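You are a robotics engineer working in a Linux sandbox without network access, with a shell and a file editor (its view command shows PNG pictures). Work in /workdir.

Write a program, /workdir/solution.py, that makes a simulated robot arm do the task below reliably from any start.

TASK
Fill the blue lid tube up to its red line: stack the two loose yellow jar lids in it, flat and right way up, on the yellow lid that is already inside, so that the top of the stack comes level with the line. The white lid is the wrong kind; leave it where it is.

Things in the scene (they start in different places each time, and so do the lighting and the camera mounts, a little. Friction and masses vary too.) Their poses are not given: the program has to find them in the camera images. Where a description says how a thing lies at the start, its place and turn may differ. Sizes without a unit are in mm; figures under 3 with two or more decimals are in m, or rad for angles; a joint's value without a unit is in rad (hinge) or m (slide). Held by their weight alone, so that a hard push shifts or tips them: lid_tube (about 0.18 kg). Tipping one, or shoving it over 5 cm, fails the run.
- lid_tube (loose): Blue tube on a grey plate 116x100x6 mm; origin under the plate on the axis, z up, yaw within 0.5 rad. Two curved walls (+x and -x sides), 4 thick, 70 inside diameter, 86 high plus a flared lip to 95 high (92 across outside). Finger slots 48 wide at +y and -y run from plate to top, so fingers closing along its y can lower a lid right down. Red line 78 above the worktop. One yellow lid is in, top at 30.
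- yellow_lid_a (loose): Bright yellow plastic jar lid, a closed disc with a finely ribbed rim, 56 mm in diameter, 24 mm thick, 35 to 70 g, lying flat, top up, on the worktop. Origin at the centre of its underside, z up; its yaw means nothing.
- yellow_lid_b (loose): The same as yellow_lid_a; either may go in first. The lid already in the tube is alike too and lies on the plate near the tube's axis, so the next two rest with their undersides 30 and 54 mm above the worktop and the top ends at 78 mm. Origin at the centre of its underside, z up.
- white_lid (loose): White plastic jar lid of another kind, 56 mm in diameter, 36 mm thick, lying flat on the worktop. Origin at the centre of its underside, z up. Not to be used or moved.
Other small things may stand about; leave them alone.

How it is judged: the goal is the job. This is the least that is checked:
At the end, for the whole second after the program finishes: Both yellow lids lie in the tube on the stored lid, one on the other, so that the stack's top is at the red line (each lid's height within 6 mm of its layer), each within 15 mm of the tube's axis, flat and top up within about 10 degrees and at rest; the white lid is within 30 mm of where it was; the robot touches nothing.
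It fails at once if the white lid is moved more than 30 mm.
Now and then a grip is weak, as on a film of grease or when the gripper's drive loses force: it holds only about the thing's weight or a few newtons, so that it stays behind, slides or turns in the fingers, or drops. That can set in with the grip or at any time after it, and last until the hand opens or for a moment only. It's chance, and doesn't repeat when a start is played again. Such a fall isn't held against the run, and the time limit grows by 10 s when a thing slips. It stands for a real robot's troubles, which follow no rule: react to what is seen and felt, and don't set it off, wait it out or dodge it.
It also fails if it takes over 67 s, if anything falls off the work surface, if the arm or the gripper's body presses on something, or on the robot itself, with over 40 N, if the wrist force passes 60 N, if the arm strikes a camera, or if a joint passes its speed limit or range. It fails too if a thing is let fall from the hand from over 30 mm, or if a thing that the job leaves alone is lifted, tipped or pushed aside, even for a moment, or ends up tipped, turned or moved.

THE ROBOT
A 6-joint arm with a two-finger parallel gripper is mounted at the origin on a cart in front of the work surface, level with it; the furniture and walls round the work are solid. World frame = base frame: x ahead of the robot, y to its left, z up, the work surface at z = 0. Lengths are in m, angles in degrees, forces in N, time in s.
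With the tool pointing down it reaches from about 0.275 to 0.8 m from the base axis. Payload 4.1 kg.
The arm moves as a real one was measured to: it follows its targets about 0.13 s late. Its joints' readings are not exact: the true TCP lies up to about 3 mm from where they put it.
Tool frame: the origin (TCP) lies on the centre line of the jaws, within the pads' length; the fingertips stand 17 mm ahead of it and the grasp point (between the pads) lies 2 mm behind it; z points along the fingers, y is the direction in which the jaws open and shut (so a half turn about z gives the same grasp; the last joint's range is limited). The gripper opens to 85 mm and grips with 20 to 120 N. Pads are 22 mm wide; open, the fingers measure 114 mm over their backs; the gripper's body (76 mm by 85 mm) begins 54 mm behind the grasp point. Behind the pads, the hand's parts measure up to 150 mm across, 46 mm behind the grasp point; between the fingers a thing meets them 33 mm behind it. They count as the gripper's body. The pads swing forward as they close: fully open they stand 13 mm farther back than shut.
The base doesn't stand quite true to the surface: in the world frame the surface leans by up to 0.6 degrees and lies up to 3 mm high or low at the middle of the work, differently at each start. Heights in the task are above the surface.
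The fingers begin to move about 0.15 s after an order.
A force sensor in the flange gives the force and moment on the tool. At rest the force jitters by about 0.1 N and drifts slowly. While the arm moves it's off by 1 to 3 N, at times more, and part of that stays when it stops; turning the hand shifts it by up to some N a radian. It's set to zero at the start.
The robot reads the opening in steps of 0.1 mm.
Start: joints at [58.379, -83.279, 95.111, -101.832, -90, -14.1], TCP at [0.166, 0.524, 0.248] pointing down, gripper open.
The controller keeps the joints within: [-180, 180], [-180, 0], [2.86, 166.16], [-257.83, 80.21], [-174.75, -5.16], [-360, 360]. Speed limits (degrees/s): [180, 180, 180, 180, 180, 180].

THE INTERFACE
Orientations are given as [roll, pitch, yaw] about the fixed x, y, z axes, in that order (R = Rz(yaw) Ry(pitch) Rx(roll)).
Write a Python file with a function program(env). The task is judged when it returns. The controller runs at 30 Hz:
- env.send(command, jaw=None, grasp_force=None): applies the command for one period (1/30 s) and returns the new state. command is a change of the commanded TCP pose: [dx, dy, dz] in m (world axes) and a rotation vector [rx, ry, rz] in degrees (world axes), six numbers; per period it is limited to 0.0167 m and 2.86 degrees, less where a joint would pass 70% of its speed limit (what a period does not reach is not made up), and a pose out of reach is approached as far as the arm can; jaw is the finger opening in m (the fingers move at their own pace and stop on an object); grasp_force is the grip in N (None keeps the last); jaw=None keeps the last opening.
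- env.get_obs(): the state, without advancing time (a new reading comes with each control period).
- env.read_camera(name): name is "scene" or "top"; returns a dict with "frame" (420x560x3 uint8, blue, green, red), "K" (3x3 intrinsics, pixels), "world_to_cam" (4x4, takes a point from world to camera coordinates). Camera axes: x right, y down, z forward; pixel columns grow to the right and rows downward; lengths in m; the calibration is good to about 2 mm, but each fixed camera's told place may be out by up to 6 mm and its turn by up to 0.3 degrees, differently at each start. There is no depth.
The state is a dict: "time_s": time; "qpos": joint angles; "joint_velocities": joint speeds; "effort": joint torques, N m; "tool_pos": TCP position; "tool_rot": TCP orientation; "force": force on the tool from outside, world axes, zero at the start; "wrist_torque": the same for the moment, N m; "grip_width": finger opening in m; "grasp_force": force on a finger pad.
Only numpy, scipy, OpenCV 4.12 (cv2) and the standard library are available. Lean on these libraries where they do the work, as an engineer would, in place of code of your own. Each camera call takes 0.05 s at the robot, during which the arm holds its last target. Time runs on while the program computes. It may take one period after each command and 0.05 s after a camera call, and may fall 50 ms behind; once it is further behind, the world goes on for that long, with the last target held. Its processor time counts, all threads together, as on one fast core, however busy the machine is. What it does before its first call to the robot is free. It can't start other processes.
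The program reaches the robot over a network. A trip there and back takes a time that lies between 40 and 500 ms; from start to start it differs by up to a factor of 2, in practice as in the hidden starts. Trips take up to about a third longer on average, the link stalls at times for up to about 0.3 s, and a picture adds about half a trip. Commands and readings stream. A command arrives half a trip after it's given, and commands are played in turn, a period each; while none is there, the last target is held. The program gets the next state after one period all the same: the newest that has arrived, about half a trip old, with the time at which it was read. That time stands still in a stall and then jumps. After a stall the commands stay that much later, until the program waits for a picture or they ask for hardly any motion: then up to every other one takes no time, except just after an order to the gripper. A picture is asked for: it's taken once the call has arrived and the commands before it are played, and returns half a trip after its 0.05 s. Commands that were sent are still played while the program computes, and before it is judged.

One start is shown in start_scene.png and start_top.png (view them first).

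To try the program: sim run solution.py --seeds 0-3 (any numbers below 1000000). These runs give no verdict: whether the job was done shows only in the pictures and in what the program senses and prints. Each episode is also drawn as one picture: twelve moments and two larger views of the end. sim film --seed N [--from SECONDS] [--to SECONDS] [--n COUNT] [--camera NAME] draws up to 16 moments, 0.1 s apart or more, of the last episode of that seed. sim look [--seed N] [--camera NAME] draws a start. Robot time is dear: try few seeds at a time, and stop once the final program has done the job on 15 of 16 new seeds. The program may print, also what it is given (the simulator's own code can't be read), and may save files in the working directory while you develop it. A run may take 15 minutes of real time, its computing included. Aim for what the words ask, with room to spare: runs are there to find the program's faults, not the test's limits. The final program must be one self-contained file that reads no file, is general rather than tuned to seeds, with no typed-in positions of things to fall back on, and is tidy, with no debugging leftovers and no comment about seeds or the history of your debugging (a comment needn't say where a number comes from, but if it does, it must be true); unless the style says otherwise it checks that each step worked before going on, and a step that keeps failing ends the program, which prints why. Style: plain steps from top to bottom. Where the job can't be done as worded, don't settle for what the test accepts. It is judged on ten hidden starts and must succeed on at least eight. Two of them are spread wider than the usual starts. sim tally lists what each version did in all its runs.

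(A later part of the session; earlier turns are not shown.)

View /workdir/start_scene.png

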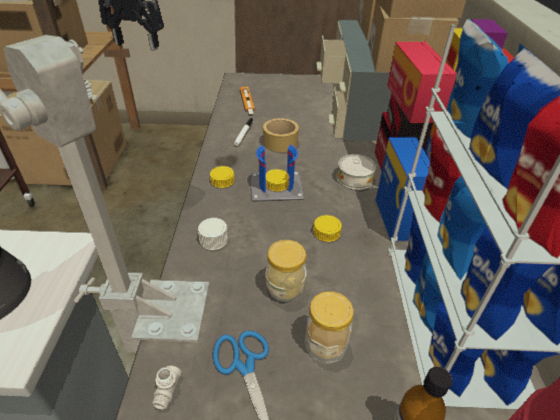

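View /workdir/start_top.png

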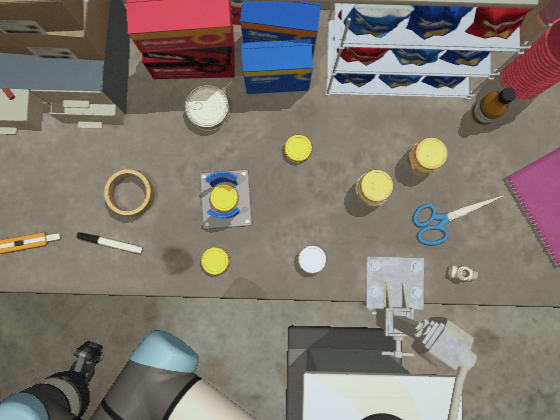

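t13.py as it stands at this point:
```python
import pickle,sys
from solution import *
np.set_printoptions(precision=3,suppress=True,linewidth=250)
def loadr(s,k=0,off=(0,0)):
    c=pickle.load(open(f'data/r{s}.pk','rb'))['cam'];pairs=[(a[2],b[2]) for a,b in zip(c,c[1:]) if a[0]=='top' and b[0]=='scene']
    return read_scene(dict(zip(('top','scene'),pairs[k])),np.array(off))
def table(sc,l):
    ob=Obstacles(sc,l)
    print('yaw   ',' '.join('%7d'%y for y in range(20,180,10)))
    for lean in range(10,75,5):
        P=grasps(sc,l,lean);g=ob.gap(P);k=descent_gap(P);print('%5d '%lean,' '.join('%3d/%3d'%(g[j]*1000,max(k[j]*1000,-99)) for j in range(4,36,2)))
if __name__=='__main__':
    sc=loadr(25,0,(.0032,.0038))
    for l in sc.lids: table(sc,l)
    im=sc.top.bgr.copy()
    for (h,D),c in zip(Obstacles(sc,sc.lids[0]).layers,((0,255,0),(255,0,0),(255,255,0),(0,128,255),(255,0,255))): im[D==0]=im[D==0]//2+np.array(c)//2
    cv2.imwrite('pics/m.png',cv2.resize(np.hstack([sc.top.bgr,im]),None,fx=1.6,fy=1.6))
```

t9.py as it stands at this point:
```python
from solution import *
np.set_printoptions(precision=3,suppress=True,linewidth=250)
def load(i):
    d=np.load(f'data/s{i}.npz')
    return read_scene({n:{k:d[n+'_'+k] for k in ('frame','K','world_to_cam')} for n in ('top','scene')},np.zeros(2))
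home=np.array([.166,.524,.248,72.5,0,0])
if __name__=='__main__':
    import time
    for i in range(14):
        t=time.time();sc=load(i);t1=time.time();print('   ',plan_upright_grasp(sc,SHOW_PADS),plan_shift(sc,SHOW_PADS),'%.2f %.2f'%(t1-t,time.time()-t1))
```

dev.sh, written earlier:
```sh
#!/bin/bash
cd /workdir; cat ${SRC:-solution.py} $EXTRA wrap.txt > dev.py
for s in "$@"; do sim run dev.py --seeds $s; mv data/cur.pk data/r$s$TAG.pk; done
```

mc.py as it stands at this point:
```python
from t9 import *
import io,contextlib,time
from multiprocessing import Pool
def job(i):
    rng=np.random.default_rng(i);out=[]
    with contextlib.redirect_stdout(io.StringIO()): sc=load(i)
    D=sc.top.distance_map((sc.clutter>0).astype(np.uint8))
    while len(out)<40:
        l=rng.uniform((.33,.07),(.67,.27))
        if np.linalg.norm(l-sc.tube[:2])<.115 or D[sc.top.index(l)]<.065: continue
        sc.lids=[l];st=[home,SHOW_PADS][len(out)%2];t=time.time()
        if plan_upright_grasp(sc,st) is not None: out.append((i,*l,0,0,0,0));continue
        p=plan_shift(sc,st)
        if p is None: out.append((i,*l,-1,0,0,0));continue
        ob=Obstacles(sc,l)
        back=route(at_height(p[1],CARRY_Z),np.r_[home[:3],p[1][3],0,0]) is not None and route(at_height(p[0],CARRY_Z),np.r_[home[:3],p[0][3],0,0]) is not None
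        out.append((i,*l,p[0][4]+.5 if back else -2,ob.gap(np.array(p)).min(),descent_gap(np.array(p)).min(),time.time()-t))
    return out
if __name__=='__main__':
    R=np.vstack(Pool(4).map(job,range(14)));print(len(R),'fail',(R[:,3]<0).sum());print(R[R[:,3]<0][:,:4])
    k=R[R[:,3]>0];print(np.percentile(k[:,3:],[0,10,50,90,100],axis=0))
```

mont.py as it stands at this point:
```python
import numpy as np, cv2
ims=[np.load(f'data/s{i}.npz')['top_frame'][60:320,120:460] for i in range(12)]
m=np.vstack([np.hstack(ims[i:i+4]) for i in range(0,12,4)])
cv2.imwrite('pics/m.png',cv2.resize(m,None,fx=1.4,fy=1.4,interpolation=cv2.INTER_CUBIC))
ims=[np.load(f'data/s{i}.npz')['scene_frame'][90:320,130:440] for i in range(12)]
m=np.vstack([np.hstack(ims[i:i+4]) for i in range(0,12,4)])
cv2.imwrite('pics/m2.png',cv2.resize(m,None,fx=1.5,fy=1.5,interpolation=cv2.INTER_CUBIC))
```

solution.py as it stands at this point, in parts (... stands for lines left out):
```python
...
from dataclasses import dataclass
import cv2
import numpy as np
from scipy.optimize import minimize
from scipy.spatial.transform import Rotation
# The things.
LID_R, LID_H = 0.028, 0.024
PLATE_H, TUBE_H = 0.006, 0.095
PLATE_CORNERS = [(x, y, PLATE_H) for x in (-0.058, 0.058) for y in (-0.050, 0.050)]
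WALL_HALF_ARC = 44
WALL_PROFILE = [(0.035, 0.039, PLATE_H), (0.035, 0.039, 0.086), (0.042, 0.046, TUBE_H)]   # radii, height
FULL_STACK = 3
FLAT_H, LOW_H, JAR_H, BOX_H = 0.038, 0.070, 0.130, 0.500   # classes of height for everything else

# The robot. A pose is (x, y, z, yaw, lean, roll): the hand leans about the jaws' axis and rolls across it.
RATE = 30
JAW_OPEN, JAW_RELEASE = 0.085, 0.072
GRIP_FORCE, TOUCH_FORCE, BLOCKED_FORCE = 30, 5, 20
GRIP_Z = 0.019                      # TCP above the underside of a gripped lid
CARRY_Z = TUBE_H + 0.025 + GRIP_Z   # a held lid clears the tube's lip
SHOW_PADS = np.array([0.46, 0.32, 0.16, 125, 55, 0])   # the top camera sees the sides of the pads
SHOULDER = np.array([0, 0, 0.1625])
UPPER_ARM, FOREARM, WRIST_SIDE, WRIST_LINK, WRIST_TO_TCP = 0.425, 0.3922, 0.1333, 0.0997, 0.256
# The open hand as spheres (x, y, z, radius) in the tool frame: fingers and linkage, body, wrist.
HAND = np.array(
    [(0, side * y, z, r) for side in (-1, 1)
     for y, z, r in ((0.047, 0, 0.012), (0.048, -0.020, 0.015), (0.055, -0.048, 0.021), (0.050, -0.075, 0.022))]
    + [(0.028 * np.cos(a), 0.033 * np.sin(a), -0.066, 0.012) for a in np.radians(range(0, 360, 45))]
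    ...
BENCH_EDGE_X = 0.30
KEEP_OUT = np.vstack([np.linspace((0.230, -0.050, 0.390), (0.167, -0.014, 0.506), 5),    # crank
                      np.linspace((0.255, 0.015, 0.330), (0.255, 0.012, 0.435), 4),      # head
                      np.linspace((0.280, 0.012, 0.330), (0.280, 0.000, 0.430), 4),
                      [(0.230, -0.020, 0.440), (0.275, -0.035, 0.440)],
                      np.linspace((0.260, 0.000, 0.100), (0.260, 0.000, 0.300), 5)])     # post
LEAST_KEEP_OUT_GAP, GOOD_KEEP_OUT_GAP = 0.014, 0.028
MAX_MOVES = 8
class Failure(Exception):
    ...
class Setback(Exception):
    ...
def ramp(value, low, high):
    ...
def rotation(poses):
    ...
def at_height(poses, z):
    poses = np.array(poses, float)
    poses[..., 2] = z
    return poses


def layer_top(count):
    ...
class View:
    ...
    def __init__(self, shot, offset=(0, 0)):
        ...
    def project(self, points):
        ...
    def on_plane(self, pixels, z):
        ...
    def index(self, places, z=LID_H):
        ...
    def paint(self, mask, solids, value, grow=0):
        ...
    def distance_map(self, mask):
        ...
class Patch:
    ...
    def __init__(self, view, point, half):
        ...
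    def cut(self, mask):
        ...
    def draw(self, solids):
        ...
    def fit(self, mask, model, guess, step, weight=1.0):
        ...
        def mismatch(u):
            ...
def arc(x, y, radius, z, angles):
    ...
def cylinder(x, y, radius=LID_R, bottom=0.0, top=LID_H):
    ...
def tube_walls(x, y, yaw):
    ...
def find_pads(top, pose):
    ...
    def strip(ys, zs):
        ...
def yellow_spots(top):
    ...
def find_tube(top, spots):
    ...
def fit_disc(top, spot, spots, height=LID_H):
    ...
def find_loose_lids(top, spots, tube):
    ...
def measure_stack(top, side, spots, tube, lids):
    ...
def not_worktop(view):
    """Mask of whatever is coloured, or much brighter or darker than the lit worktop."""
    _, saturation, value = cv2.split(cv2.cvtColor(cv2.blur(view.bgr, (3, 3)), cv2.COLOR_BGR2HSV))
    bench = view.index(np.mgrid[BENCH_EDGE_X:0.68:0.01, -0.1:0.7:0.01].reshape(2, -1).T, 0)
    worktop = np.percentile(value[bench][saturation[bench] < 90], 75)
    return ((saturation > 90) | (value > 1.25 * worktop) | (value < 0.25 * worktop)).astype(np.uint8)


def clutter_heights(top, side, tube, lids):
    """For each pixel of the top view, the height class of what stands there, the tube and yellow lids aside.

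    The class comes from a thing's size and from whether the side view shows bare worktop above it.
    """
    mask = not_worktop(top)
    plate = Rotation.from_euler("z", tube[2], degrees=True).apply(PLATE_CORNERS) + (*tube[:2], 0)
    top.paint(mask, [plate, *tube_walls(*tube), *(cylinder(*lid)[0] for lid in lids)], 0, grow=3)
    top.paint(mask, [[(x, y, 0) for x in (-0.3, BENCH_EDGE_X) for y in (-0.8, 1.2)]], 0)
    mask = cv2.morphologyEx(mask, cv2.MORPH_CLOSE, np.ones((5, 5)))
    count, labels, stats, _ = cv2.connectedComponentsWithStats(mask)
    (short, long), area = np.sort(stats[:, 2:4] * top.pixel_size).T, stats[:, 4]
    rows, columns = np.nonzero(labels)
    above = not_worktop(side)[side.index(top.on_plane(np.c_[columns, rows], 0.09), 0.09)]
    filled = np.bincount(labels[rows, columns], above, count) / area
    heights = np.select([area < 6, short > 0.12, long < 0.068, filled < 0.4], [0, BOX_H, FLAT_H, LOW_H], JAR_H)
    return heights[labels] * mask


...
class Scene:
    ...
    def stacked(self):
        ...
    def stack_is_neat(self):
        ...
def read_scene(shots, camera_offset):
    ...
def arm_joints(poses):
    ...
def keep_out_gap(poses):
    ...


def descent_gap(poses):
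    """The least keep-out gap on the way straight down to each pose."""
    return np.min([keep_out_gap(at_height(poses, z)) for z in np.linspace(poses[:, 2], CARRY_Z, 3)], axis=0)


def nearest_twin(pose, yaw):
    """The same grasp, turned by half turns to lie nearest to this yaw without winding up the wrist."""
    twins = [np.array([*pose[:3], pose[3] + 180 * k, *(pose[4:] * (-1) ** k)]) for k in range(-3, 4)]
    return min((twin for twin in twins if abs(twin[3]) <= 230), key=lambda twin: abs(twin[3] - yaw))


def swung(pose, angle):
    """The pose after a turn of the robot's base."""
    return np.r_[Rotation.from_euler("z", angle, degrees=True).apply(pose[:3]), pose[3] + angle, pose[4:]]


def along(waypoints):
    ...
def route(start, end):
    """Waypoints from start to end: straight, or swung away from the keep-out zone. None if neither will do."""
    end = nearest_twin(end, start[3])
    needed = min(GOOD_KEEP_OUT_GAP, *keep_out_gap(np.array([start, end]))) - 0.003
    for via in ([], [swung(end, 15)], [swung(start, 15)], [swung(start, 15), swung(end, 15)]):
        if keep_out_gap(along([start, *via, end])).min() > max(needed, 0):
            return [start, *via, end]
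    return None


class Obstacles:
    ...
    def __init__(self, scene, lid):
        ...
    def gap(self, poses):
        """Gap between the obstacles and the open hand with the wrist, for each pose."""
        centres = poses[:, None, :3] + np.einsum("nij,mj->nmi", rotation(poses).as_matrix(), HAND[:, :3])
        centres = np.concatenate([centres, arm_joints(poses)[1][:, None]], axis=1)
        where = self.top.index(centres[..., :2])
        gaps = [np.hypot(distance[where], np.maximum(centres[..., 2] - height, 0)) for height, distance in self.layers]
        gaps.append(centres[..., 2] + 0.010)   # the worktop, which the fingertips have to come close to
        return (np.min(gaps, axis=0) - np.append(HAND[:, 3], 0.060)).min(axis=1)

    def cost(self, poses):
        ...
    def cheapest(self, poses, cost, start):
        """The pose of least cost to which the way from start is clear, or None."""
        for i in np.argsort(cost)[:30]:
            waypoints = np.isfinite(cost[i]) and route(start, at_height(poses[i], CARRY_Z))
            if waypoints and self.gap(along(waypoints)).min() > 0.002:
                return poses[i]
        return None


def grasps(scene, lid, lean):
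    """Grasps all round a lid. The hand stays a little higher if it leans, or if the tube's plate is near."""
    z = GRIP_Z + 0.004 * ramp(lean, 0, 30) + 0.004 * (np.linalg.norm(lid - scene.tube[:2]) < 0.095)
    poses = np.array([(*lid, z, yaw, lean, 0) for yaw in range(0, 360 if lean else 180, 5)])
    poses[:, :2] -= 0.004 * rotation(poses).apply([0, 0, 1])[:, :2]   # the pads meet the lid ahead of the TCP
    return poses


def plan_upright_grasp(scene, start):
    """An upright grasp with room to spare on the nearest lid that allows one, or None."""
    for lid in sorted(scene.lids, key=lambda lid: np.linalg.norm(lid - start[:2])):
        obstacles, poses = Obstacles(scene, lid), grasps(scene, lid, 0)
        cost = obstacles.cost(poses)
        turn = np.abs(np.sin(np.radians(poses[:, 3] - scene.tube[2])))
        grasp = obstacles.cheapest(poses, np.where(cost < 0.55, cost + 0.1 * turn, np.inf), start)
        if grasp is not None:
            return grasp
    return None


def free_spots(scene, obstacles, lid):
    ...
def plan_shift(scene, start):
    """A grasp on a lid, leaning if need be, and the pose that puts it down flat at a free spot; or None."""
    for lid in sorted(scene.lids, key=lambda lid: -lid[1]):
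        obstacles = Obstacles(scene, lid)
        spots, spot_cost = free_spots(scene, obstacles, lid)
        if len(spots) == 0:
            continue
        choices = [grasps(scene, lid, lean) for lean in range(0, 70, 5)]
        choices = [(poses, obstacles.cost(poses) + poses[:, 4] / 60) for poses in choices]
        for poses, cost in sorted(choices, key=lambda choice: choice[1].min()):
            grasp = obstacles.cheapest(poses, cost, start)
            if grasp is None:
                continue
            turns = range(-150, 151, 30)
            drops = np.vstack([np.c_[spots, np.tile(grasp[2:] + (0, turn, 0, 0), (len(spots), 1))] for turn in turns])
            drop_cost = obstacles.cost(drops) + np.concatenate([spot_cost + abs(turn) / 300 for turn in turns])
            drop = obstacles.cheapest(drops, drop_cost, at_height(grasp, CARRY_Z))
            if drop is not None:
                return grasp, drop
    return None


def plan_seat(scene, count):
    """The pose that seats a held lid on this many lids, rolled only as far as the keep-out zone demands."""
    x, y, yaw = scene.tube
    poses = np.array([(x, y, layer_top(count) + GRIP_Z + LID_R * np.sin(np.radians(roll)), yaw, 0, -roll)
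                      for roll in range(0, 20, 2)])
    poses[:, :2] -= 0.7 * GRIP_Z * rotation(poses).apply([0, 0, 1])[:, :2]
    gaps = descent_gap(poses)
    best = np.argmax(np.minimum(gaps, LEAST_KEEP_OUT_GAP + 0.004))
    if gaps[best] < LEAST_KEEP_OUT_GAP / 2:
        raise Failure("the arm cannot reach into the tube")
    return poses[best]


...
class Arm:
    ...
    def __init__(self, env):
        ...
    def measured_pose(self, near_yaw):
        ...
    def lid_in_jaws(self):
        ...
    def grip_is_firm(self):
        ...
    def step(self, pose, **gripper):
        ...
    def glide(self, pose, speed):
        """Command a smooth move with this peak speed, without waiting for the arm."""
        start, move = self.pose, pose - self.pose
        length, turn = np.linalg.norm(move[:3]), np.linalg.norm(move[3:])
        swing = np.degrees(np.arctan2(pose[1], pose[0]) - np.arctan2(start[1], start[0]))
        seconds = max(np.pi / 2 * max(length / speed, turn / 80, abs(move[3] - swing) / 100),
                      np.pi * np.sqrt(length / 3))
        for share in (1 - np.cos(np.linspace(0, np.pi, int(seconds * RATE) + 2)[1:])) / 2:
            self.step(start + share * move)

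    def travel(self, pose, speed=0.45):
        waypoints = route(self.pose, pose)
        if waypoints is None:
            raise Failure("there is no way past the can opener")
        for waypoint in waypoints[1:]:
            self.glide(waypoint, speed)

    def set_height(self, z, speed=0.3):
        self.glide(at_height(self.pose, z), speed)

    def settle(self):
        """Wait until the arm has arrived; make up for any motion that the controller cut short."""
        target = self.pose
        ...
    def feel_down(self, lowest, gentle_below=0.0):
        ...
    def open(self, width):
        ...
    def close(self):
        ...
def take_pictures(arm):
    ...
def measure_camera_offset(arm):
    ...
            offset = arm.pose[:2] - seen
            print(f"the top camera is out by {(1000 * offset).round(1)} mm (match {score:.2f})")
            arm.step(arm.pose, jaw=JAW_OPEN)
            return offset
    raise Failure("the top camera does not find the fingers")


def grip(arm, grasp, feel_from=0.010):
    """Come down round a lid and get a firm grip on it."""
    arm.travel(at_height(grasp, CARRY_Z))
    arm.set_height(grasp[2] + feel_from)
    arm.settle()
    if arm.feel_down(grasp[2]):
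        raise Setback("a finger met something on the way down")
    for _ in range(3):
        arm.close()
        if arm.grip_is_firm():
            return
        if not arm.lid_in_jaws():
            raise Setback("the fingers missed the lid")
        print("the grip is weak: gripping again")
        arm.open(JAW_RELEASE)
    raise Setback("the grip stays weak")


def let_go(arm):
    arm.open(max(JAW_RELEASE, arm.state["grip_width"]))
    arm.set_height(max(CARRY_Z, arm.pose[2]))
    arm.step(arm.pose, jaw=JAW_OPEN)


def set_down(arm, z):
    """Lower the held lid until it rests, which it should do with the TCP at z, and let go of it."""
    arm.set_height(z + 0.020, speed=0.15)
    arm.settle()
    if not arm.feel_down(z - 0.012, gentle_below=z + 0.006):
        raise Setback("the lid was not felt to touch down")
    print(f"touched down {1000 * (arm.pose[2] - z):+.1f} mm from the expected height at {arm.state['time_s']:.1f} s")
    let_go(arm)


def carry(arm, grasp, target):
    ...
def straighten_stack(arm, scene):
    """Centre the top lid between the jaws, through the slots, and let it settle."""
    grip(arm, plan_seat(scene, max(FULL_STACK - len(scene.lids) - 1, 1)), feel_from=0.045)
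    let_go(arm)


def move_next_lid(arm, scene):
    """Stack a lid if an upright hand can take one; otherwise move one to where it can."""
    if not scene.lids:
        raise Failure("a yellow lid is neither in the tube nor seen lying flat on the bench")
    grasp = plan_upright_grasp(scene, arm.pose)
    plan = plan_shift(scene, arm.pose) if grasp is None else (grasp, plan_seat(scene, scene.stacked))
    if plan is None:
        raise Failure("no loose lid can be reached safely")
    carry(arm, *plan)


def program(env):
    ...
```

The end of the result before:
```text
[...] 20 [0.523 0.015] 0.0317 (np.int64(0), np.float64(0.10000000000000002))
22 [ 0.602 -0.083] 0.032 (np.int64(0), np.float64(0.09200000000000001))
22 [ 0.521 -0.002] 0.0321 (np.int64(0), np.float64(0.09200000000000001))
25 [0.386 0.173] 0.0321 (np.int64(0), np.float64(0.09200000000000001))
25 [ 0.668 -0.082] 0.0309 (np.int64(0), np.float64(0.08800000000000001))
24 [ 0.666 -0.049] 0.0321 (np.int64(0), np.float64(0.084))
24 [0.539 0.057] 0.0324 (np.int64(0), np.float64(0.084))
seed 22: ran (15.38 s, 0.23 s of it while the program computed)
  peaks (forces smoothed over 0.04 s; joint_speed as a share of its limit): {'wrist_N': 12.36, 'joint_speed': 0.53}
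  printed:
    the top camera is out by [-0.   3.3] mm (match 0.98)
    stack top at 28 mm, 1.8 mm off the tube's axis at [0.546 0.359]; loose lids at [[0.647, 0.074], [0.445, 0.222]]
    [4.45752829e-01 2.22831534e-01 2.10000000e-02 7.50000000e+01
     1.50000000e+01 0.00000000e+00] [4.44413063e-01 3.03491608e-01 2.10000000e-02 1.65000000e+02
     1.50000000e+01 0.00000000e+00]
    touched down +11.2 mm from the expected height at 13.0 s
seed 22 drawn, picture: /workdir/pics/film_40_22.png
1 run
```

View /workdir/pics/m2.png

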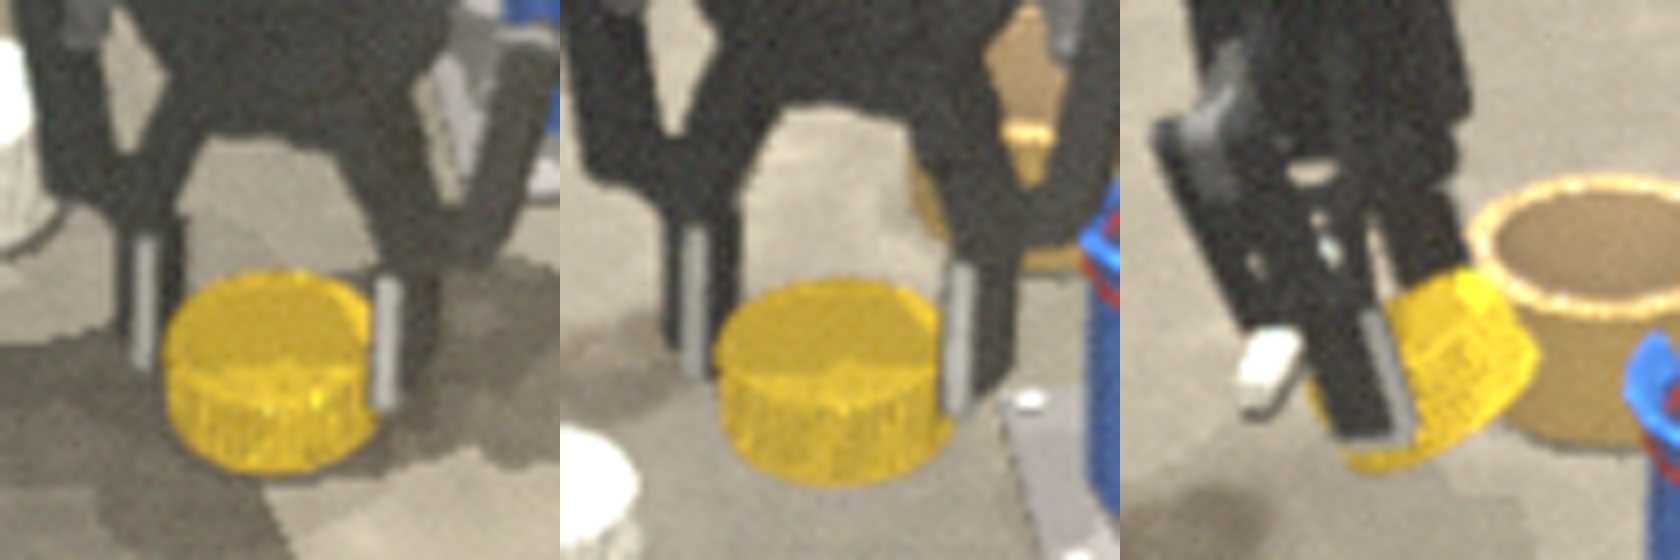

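```bash
cd /workdir; python3 - <<'E'
s=open('solution.py').read()
def rep(a,b):
    global s
    assert s.count(a)==1,(a,s.count(a)); s=s.replace(a,b)
def between(a,b,new):
    global s
    i=s.index(a);j=s.index(b,i);s=s[:i]+new+s[j:]
rep("        gaps.append(centres[..., 2] + 0.010)   # the worktop, which the fingertips have to come close to\n","")
rep("for lean in range(0, 70, 5)]","for lean in range(0, 65, 5)]")
rep("0.038, 0.070, 0.130, 0.500","0.038, 0.065, 0.110, 0.500")
rep("np.c_[columns, rows], 0.09), 0.09)","np.c_[columns, rows], 0.08), 0.08)")
rep("    end = nearest_twin(end, start[3])\n    needed = min(GOOD_KEEP_OUT_GAP, *keep_out_gap(np.array([start, end]))) - 0.003","    needed = min(0.021, *keep_out_gap(np.array([start, end]))) - 0.003")
between("def nearest_twin","def swung",'''def nearest_twin(pose, yaw):
    """The same pose of the jaws, turned by half turns about the fingers to lie nearest to this yaw."""
    twins = [np.array([*pose[:3], pose[3] + 180 * k, *(pose[4:] * (-1) ** k)]) for k in range(-3, 4)]
    return min((twin for twin in twins if abs(twin[3]) <= MAX_YAW), key=lambda twin: abs(twin[3] - yaw))


''')
rep("SHOULDER = ","MAX_YAW = 270                       # keeps the last joint well within its range\nSHOULDER = ")
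rep("def grasps(scene, lid, lean):","def grasps(scene, lid, lean, start):")
rep("    return poses\n\n\ndef plan_upright","    return np.array([nearest_twin(pose, start[3]) for pose in poses])\n\n\ndef plan_upright")
rep("grasps(scene, lid, 0)","grasps(scene, lid, 0, start)")
rep("grasps(scene, lid, lean) for","grasps(scene, lid, lean, start) for")
rep("obstacles.cost(poses) + poses[:, 4] / 60)","obstacles.cost(poses) + np.abs(poses[:, 4]) / 60)")
rep("            turns = range(-150, 151, 30)\n","            # The lean stays as it is, so that the lid stays flat; the hand may only turn about the vertical.\n            turns = [turn for turn in range(-150, 151, 30) if abs(grasp[3] + turn) <= MAX_YAW]\n")
rep("def plan_seat(scene, count):","def plan_seat(scene, count, start):")
rep("    return poses[best]","    return nearest_twin(poses[best], start[3])")
rep("- 1, 1)), feel_from","- 1, 1), arm.pose), feel_from")
rep("plan_seat(scene, scene.stacked))","plan_seat(scene, scene.stacked, grasp))")
between("        seconds = max(np.pi / 2","            self.step(start + share * move)",'''        seconds = max(length / speed, turn / 82, abs(move[3] - swing) / 100)
        pace = np.convolve(np.ones(int(seconds * RATE) + 1), np.hanning(12)[1:-1])
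        for share in np.cumsum(pace) / pace.sum():
''')
rep("def travel(self, pose, speed=0.45)","def travel(self, pose, speed=0.48)")
rep("def set_height(self, z, speed=0.3)","def set_height(self, z, speed=0.35)")
rep("feel_from=0.010","feel_from=0.006")
between('    """Lower the held lid until it rests','    let_go(arm)','''    """Lower the held lid until it rests, which it should do with the TCP at z, and let go of it.

    In a weak grip the fingers slide on past a resting lid unfelt, so the search ends a little below z.
    """
    arm.set_height(z + 0.020, speed=0.15)
    arm.settle()
    if not arm.feel_down(z - 0.008, gentle_below=z + 0.006):
        raise Setback("the lid was not felt to touch down")
    print(f"touched down {1000 * (arm.pose[2] - z):+.1f} mm from the expected height at {arm.state['time_s']:.1f} s")
''')
open('solution.py','w').write(s)
s=open('mc.py').read()
s=s.replace("(.33,.07)","(.33,.04)").replace("p[0][4]+.5 if back","abs(p[0][4])+.5 if back and p[0][4]==p[1][4]")
open('mc.py','w').write(s)
E
OMP_NUM_THREADS=1 python3 mc.py
cat > t15.py <<'E'
from t13 import *
from t9 import load
import io,contextlib
T=[]
for f,a in [(load,i) for i in (0,2,4,6,9,11)]+[(loadr,i) for i in range(20,26)]:
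    sc=f(a);im=sc.top.bgr.copy()
    for (h,D),c in zip(Obstacles(sc,sc.lids[0]).layers,((0,255,0),(255,0,0),(255,255,0),(0,128,255),(255,0,255))): im[D==0]=im[D==0]//2+np.array(c)//2
    T.append(im[30:320,60:500])
cv2.imwrite('pics/m.png',np.vstack([np.hstack(T[i:i+4]) for i in (0,4,8)]))
E
python3 t15.py >/dev/null
```

View /workdir/pics/m.png

```text
560 fail 3
[[ 6.     0.571  0.143 -1.   ]
 [ 6.     0.577  0.15  -1.   ]
 [ 9.     0.637  0.044 -1.   ]]
[[ 5.5    0.004  0.015  0.139]
 [10.5    0.012  0.022  0.145]
 [30.5    0.021  0.026  0.159]
 [40.5    0.03   0.03   0.181]
 [60.5    0.044  0.036  0.197]]
```

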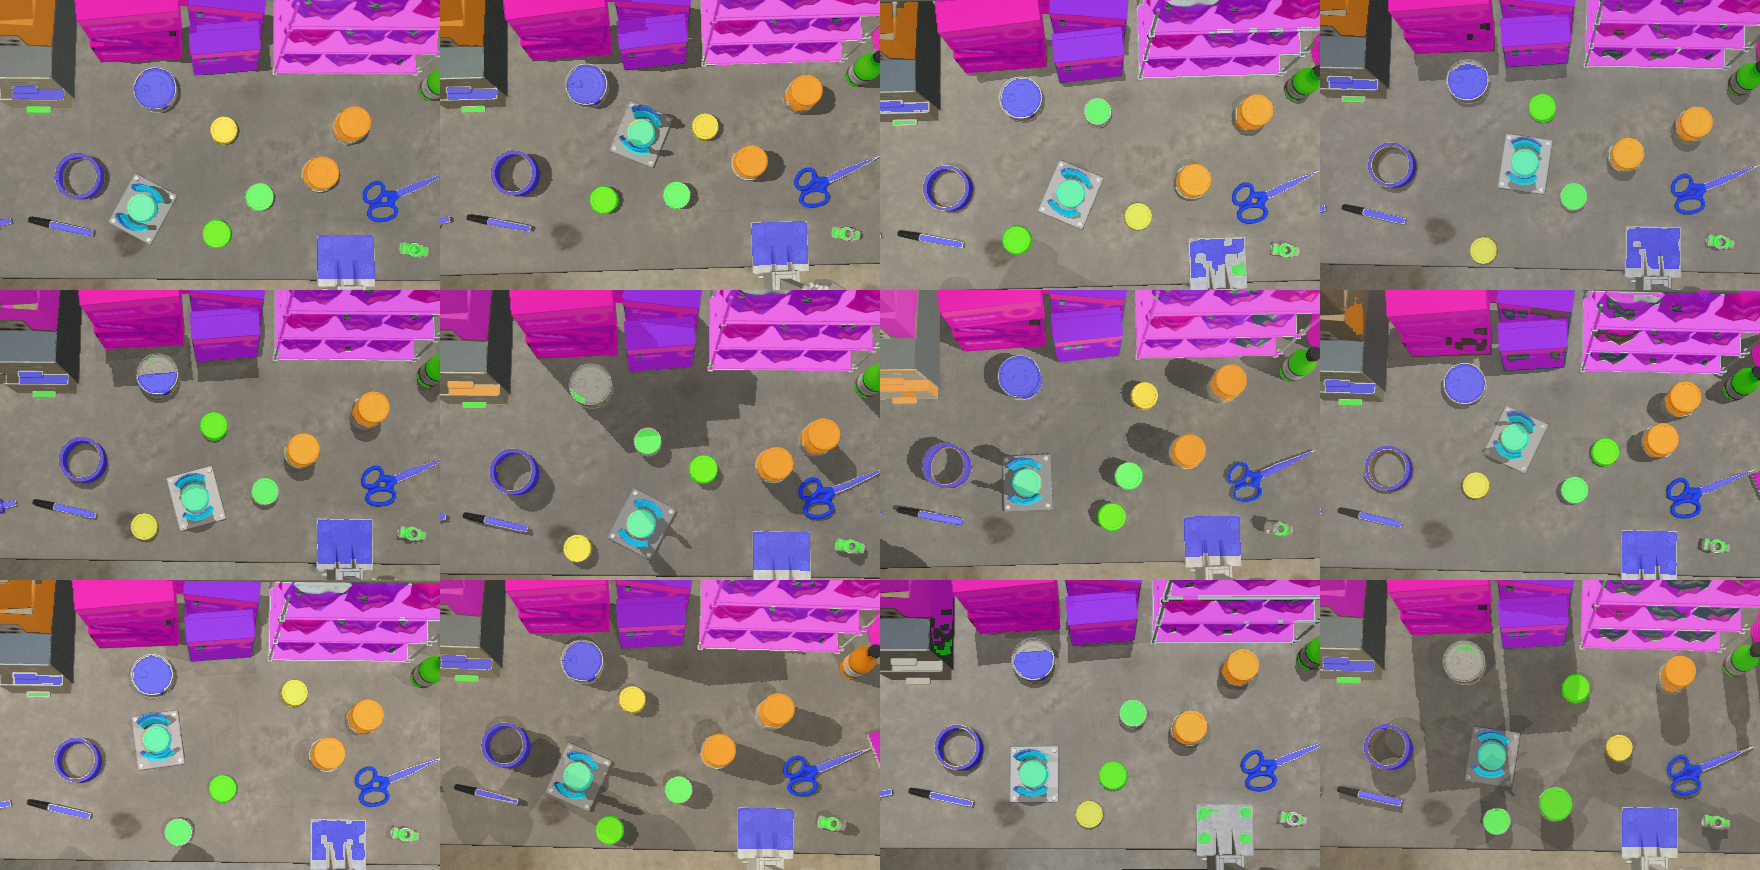

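```bash
cd /workdir; python3 - <<'E'
s=open('solution.py').read()
def rep(a,b):
    global s
    assert s.count(a)==1,(a,s.count(a)); s=s.replace(a,b)
rep("    mask = not_worktop(top)\n",'''    mask = not_worktop(top)
    # A white lid or tin in shadow is as grey as the worktop, but shows by its round outline.
    circles = cv2.HoughCircles(top.bgr.min(axis=2), cv2.HOUGH_GRADIENT_ALT, 1, 20, param1=100, param2=0.8,
                               minRadius=int(0.025 / top.pixel_size), maxRadius=int(0.050 / top.pixel_size))
    for u, v, radius in [] if circles is None else np.round(circles[0]).astype(int).tolist():
        if all(np.linalg.norm(top.on_plane((u, v), LID_H) - own) > LID_R for own in (tube[:2], *lids)):
            cv2.circle(mask, (u, v), radius, 1, -1)
''')
rep('''    filled = np.bincount(labels[rows, columns], above, count) / area
    heights = np.select([area < 6, short > 0.12, long < 0.068, filled < 0.4], [0, BOX_H, FLAT_H, LOW_H], JAR_H)
''','''    low, white = (np.bincount(labels[rows, columns], values, count) / area < 0.4
                  for values in (above, top.yellow[rows, columns]))
    heights = np.select([area < 6, short > 0.12, (long < 0.068) & (low | white), low],
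                        [0, BOX_H, FLAT_H, LOW_H], JAR_H)
''')
rep("The class comes from a thing's size and from whether the side view shows bare worktop above it.","The class comes from a thing's size and colour, and from whether the side view shows bare worktop above it.")
open('solution.py','w').write(s)
E
python3 t15.py >/dev/null
```

View /workdir/pics/m.png

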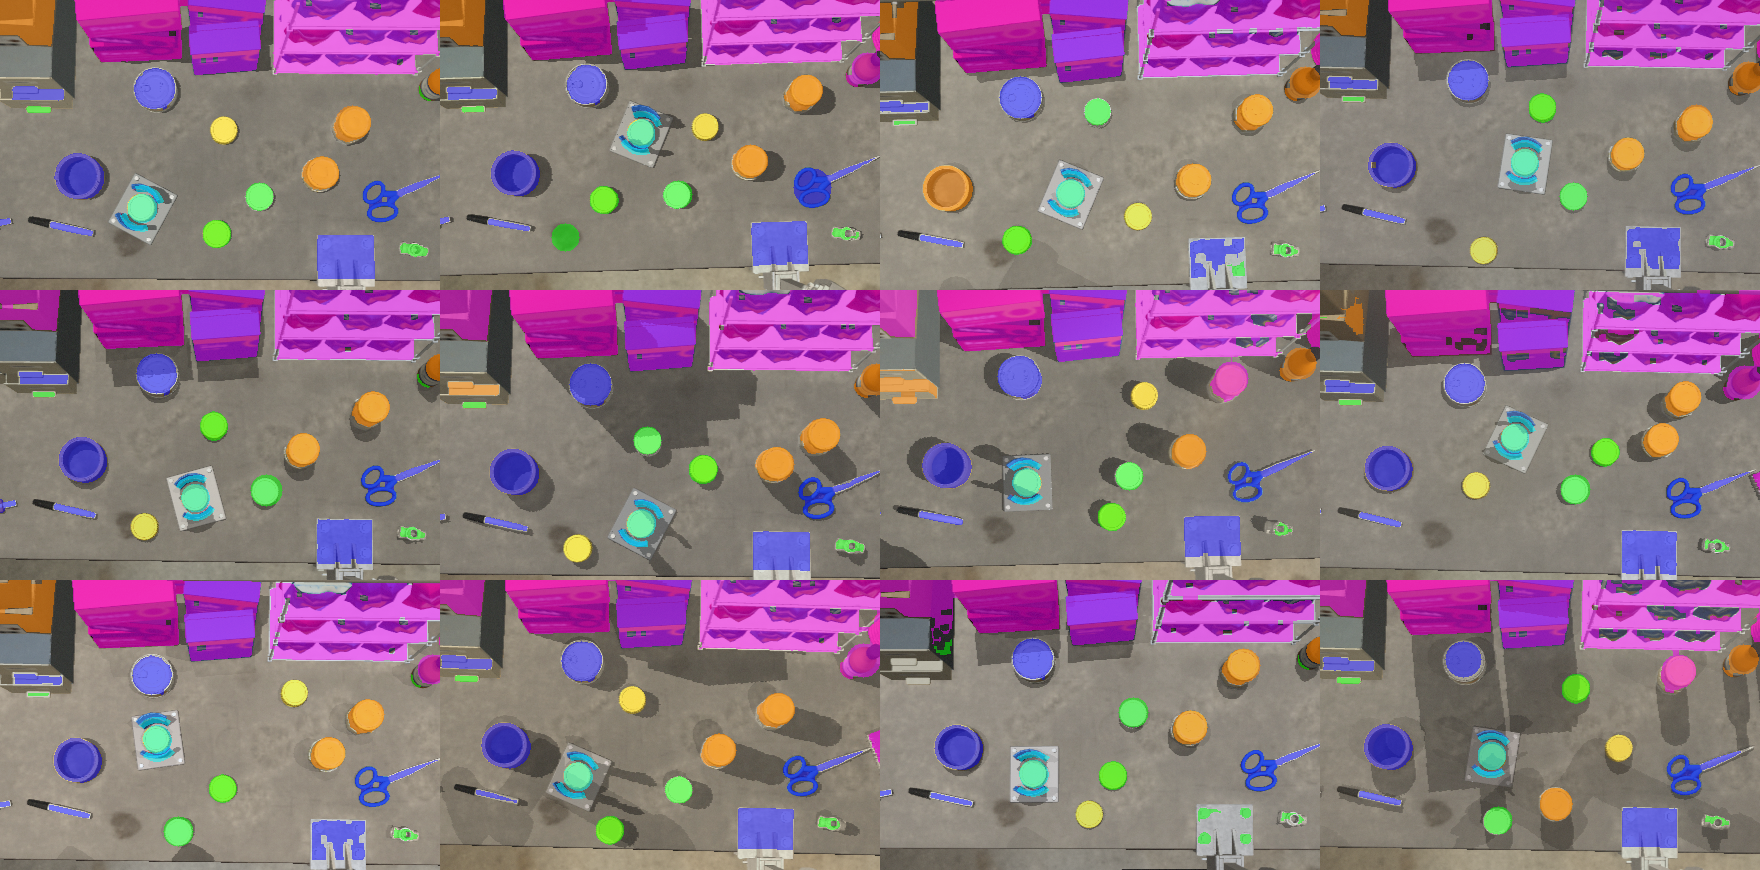

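```bash
cd /workdir; python3 - <<'E'
s=open('solution.py').read()
def rep(a,b):
    global s
    assert s.count(a)==1,(a,s.count(a)); s=s.replace(a,b)
def between(a,b,new):
    global s
    i=s.index(a);j=s.index(b,i);s=s[:i]+new+s[j:]
between("    # A white lid or tin in shadow","    plate = Rot",'''    for u, v, radius in light_circles(top):
        if all(np.linalg.norm(top.on_plane((u, v), LID_H) - own) > LID_R for own in (tube[:2], *lids)):
            cv2.circle(mask, (u, v), radius, 1, -1)
''')
rep("def clutter_heights",'''def light_circles(top):
    """Round things lighter than their surroundings: a white lid or tin in shadow shows only in this way."""
    grey = top.bgr.min(axis=2)
    circles = cv2.HoughCircles(grey, cv2.HOUGH_GRADIENT_ALT, 1, 20, param1=100, param2=0.8,
                               minRadius=int(0.025 / top.pixel_size), maxRadius=int(0.050 / top.pixel_size))
    lighter = cv2.blur(grey, (15, 15)) > cv2.blur(grey, (55, 55))
    circles = [] if circles is None else circles[0].astype(int).tolist()
    return [(u, v, radius) for u, v, radius in circles if cv2.getRectSubPix(np.uint8(lighter), (1, 1), (u, v))]


def clutter_heights''')
rep("    circles = [] if circles is None else circles[0].astype(int).tolist()\n    return [(u, v, radius) for u, v, radius in circles if cv2.getRectSubPix(np.uint8(lighter), (1, 1), (u, v))]",
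"    circles = [] if circles is None else np.round(circles[0]).astype(int).tolist()\n    return [(u, v, radius) for u, v, radius in circles if lighter[v:v + 1, u:u + 1].any()]")
open('solution.py','w').write(s)
E
python3 t15.py >/dev/null; ./dev.sh 25 22 26 27 28 29 | grep -v -e drawn -e '1 run'
```

```text
seed 25: ran (49.6 s, 1.12 s of it while the program computed)
  peaks (forces smoothed over 0.04 s; joint_speed as a share of its limit): {'wrist_N': 12.48, 'joint_speed': 0.56}
  printed:
    the top camera is out by [3.6 3.4] mm (match 0.97)
    stack top at 28 mm, 3.3 mm off the tube's axis at [0.486 0.311]; loose lids at [[0.508, 0.048], [0.63, 0.14]]
    touched down +0.3 mm from the expected height at 10.8 s
    stack top at 29 mm, 3.4 mm off the tube's axis at [0.486 0.311]; loose lids at [[0.508, 0.048], [0.575, 0.396]]
    touched down +1.1 mm from the expected height at 22.0 s
    stack top at 54 mm, 1.8 mm off the tube's axis at [0.486 0.311]; loose lids at [[0.508, 0.048]]
    touched down +0.5 mm from the expected height at 34.4 s
    stack top at 54 mm, 2.0 mm off the tube's axis at [0.486 0.311]; loose lids at [[0.374, 0.371]]
    touched down -0.2 mm from the expected height at 45.5 s
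    stack top at 77 mm, 3.1 mm off the tube's axis at [0.486 0.311]; loose lids at []
    done: the stack is level with the red line
seed 22: ran (53.68 s, 0.99 s of it while the program computed)
  peaks (forces smoothed over 0.04 s; joint_speed as a share of its limit): {'wrist_N': 12.42, 'joint_speed': 0.7}
  printed:
    the top camera is out by [-0.4  3.7] mm (match 0.97)
    stack top at 27 mm, 1.8 mm off the tube's axis at [0.546 0.36 ]; loose lids at [[0.647, 0.074], [0.445, 0.222]]
    touched down +0.4 mm from the expected height at 11.8 s
    stack top at 28 mm, 1.8 mm off the tube's axis at [0.546 0.36 ]; loose lids at [[0.419, 0.364], [0.647, 0.074]]
    touched down +0.2 mm from the expected height at 22.6 s
    stack top at 51 mm, 0.8 mm off the tube's axis at [0.546 0.36 ]; loose lids at [[0.647, 0.074]]
    touched down +0.1 mm from the expected height at 35.4 s
    stack top at 51 mm, 1.0 mm off the tube's axis at [0.546 0.36 ]; loose lids at [[0.448, 0.427]]
    touched down +0.4 mm from the expected height at 49.6 s
    stack top at 77 mm, 2.6 mm off the tube's axis at [0.546 0.36 ]; loose lids at []
    done: the stack is level with the red line
seed 26: ran (70.31 s, 1.5 s of it while the program computed)
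  peaks (forces smoothed over 0.04 s; joint_speed as a share of its limit): {'wrist_N': 13.45, 'joint_speed': 0.53}
  printed:
    the top camera is out by [ 4.  -2.2] mm (match 0.97)
    stack top at 29 mm, 1.2 mm off the tube's axis at [0.464 0.366]; loose lids at [[0.563, 0.138], [0.491, 0.207]]
    setback at 6.1 s: the lid slipped out of the fingers
    stack top at 29 mm, 1.2 mm off the tube's axis at [0.464 0.366]; loose lids at [[0.563, 0.139], [0.49, 0.207]]
    setback at 18.3 s: the lid was not felt to touch down
    stack top at 28 mm, 1.2 mm off the tube's axis at [0.464 0.366]; loose lids at [[0.563, 0.139], [0.489, 0.206]]
    touched down +0.1 mm from the expected height at 31.1 s
    stack top at 29 mm, 1.3 mm off the tube's axis at [0.464 0.366]; loose lids at [[0.603, 0.427], [0.563, 0.139]]
    touched down +0.6 mm from the expected height at 42.7 s
    stack top at 53 mm, 1.4 mm off the tube's axis at [0.464 0.367]; loose lids at [[0.563, 0.139]]
    touched down +0.1 mm from the expected height at 54.7 s
    stack top at 53 mm, 1.4 mm off the tube's axis at [0.464 0.367]; loose lids at [[0.576, 0.273]]
    touched down +0.3 mm from the expected height at 66.2 s
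    stack top at 79 mm, 2.2 mm off the tube's axis at [0.464 0.367]; loose lids at []
    done: the stack is level with the red line
seed 27: ran (48.63 s, 1.02 s of it while the program computed)
  peaks (forces smoothed over 0.04 s; joint_speed as a share of its limit): {'wrist_N': 14.66, 'joint_speed': 0.56}
  printed:
    the top camera is out by [-4.9  3.6] mm (match 0.96)
    stack top at 29 mm, 2.3 mm off the tube's axis at [0.426 0.402]; loose lids at [[0.641, 0.079], [0.431, 0.23]]
    touched down +0.6 mm from the expected height at 10.7 s
    stack top at 29 mm, 2.4 mm off the tube's axis at [0.426 0.402]; loose lids at [[0.641, 0.079], [0.372, 0.298]]
    touched down +1.8 mm from the expected height at 21.6 s
    stack top at 53 mm, 0.8 mm off the tube's axis at [0.426 0.402]; loose lids at [[0.641, 0.079]]
    touched down -0.6 mm from the expected height at 34.1 s
    stack top at 53 mm, 0.7 mm off the tube's axis at [0.426 0.402]; loose lids at [[0.36, 0.26]]
    touched down +2.0 mm from the expected height at 44.8 s
    stack top at 78 mm, 1.9 mm off the tube's axis at [0.426 0.402]; loose lids at []
    done: the stack is level with the red line
seed 28: ran (37.13 s, 0.73 s of it while the program computed)
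  peaks (forces smoothed over 0.04 s; joint_speed as a share of its limit): {'wrist_N': 15.1, 'joint_speed': 0.55}
  printed:
    the top camera is out by [-0.1 -5.1] mm (match 0.96)
    stack top at 28 mm, 1.7 mm off the tube's axis at [0.541 0.397]; loose lids at [[0.403, 0.197], [0.513, 0.27]]
    touched down +1.0 mm from the expected height at 10.6 s
    stack top at 53 mm, 1.8 mm off the tube's axis at [0.541 0.397]; loose lids at [[0.403, 0.197]]
    touched down +1.1 mm from the expected height at 22.0 s
    stack top at 53 mm, 1.8 mm off the tube's axis at [0.541 0.396]; loose lids at [[0.464, 0.292]]
    touched down +1.2 mm from the expected height at 33.0 s
    stack top at 79 mm, 3.4 mm off the tube's axis at [0.541 0.396]; loose lids at []
    done: the stack is level with the red line
seed 29: ran (49.52 s, 1.23 s of it while the program computed)
  peaks (forces smoothed over 0.04 s; joint_speed as a share of its limit): {'wrist_N': 11.88, 'joint_speed': 0.56}
  printed:
    the top camera is out by [1.8 0. ] mm (match 0.96)
    stack top at 29 mm, 3.6 mm off the tube's axis at [0.454 0.375]; loose lids at [[0.522, 0.209], [0.439, 0.098]]
    touched down -0.1 mm from the expected height at 10.8 s
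    stack top at 28 mm, 3.5 mm off the tube's axis at [0.454 0.375]; loose lids at [[0.568, 0.293], [0.439, 0.098]]
    touched down -0.4 mm from the expected height at 22.5 s
    stack top at 54 mm, 2.9 mm off the tube's axis at [0.454 0.375]; loose lids at [[0.439, 0.098]]
    touched down -0.9 mm from the expected height at 34.2 s
    stack top at 54 mm, 2.9 mm off the tube's axis at [0.454 0.375]; loose lids at [[0.567, 0.28]]
    touched down -0.6 mm from the expected height at 45.6 s
    stack top at 80 mm, 4.3 mm off the tube's axis at [0.454 0.375]; loose lids at []
    done: the stack is level with the red line
```

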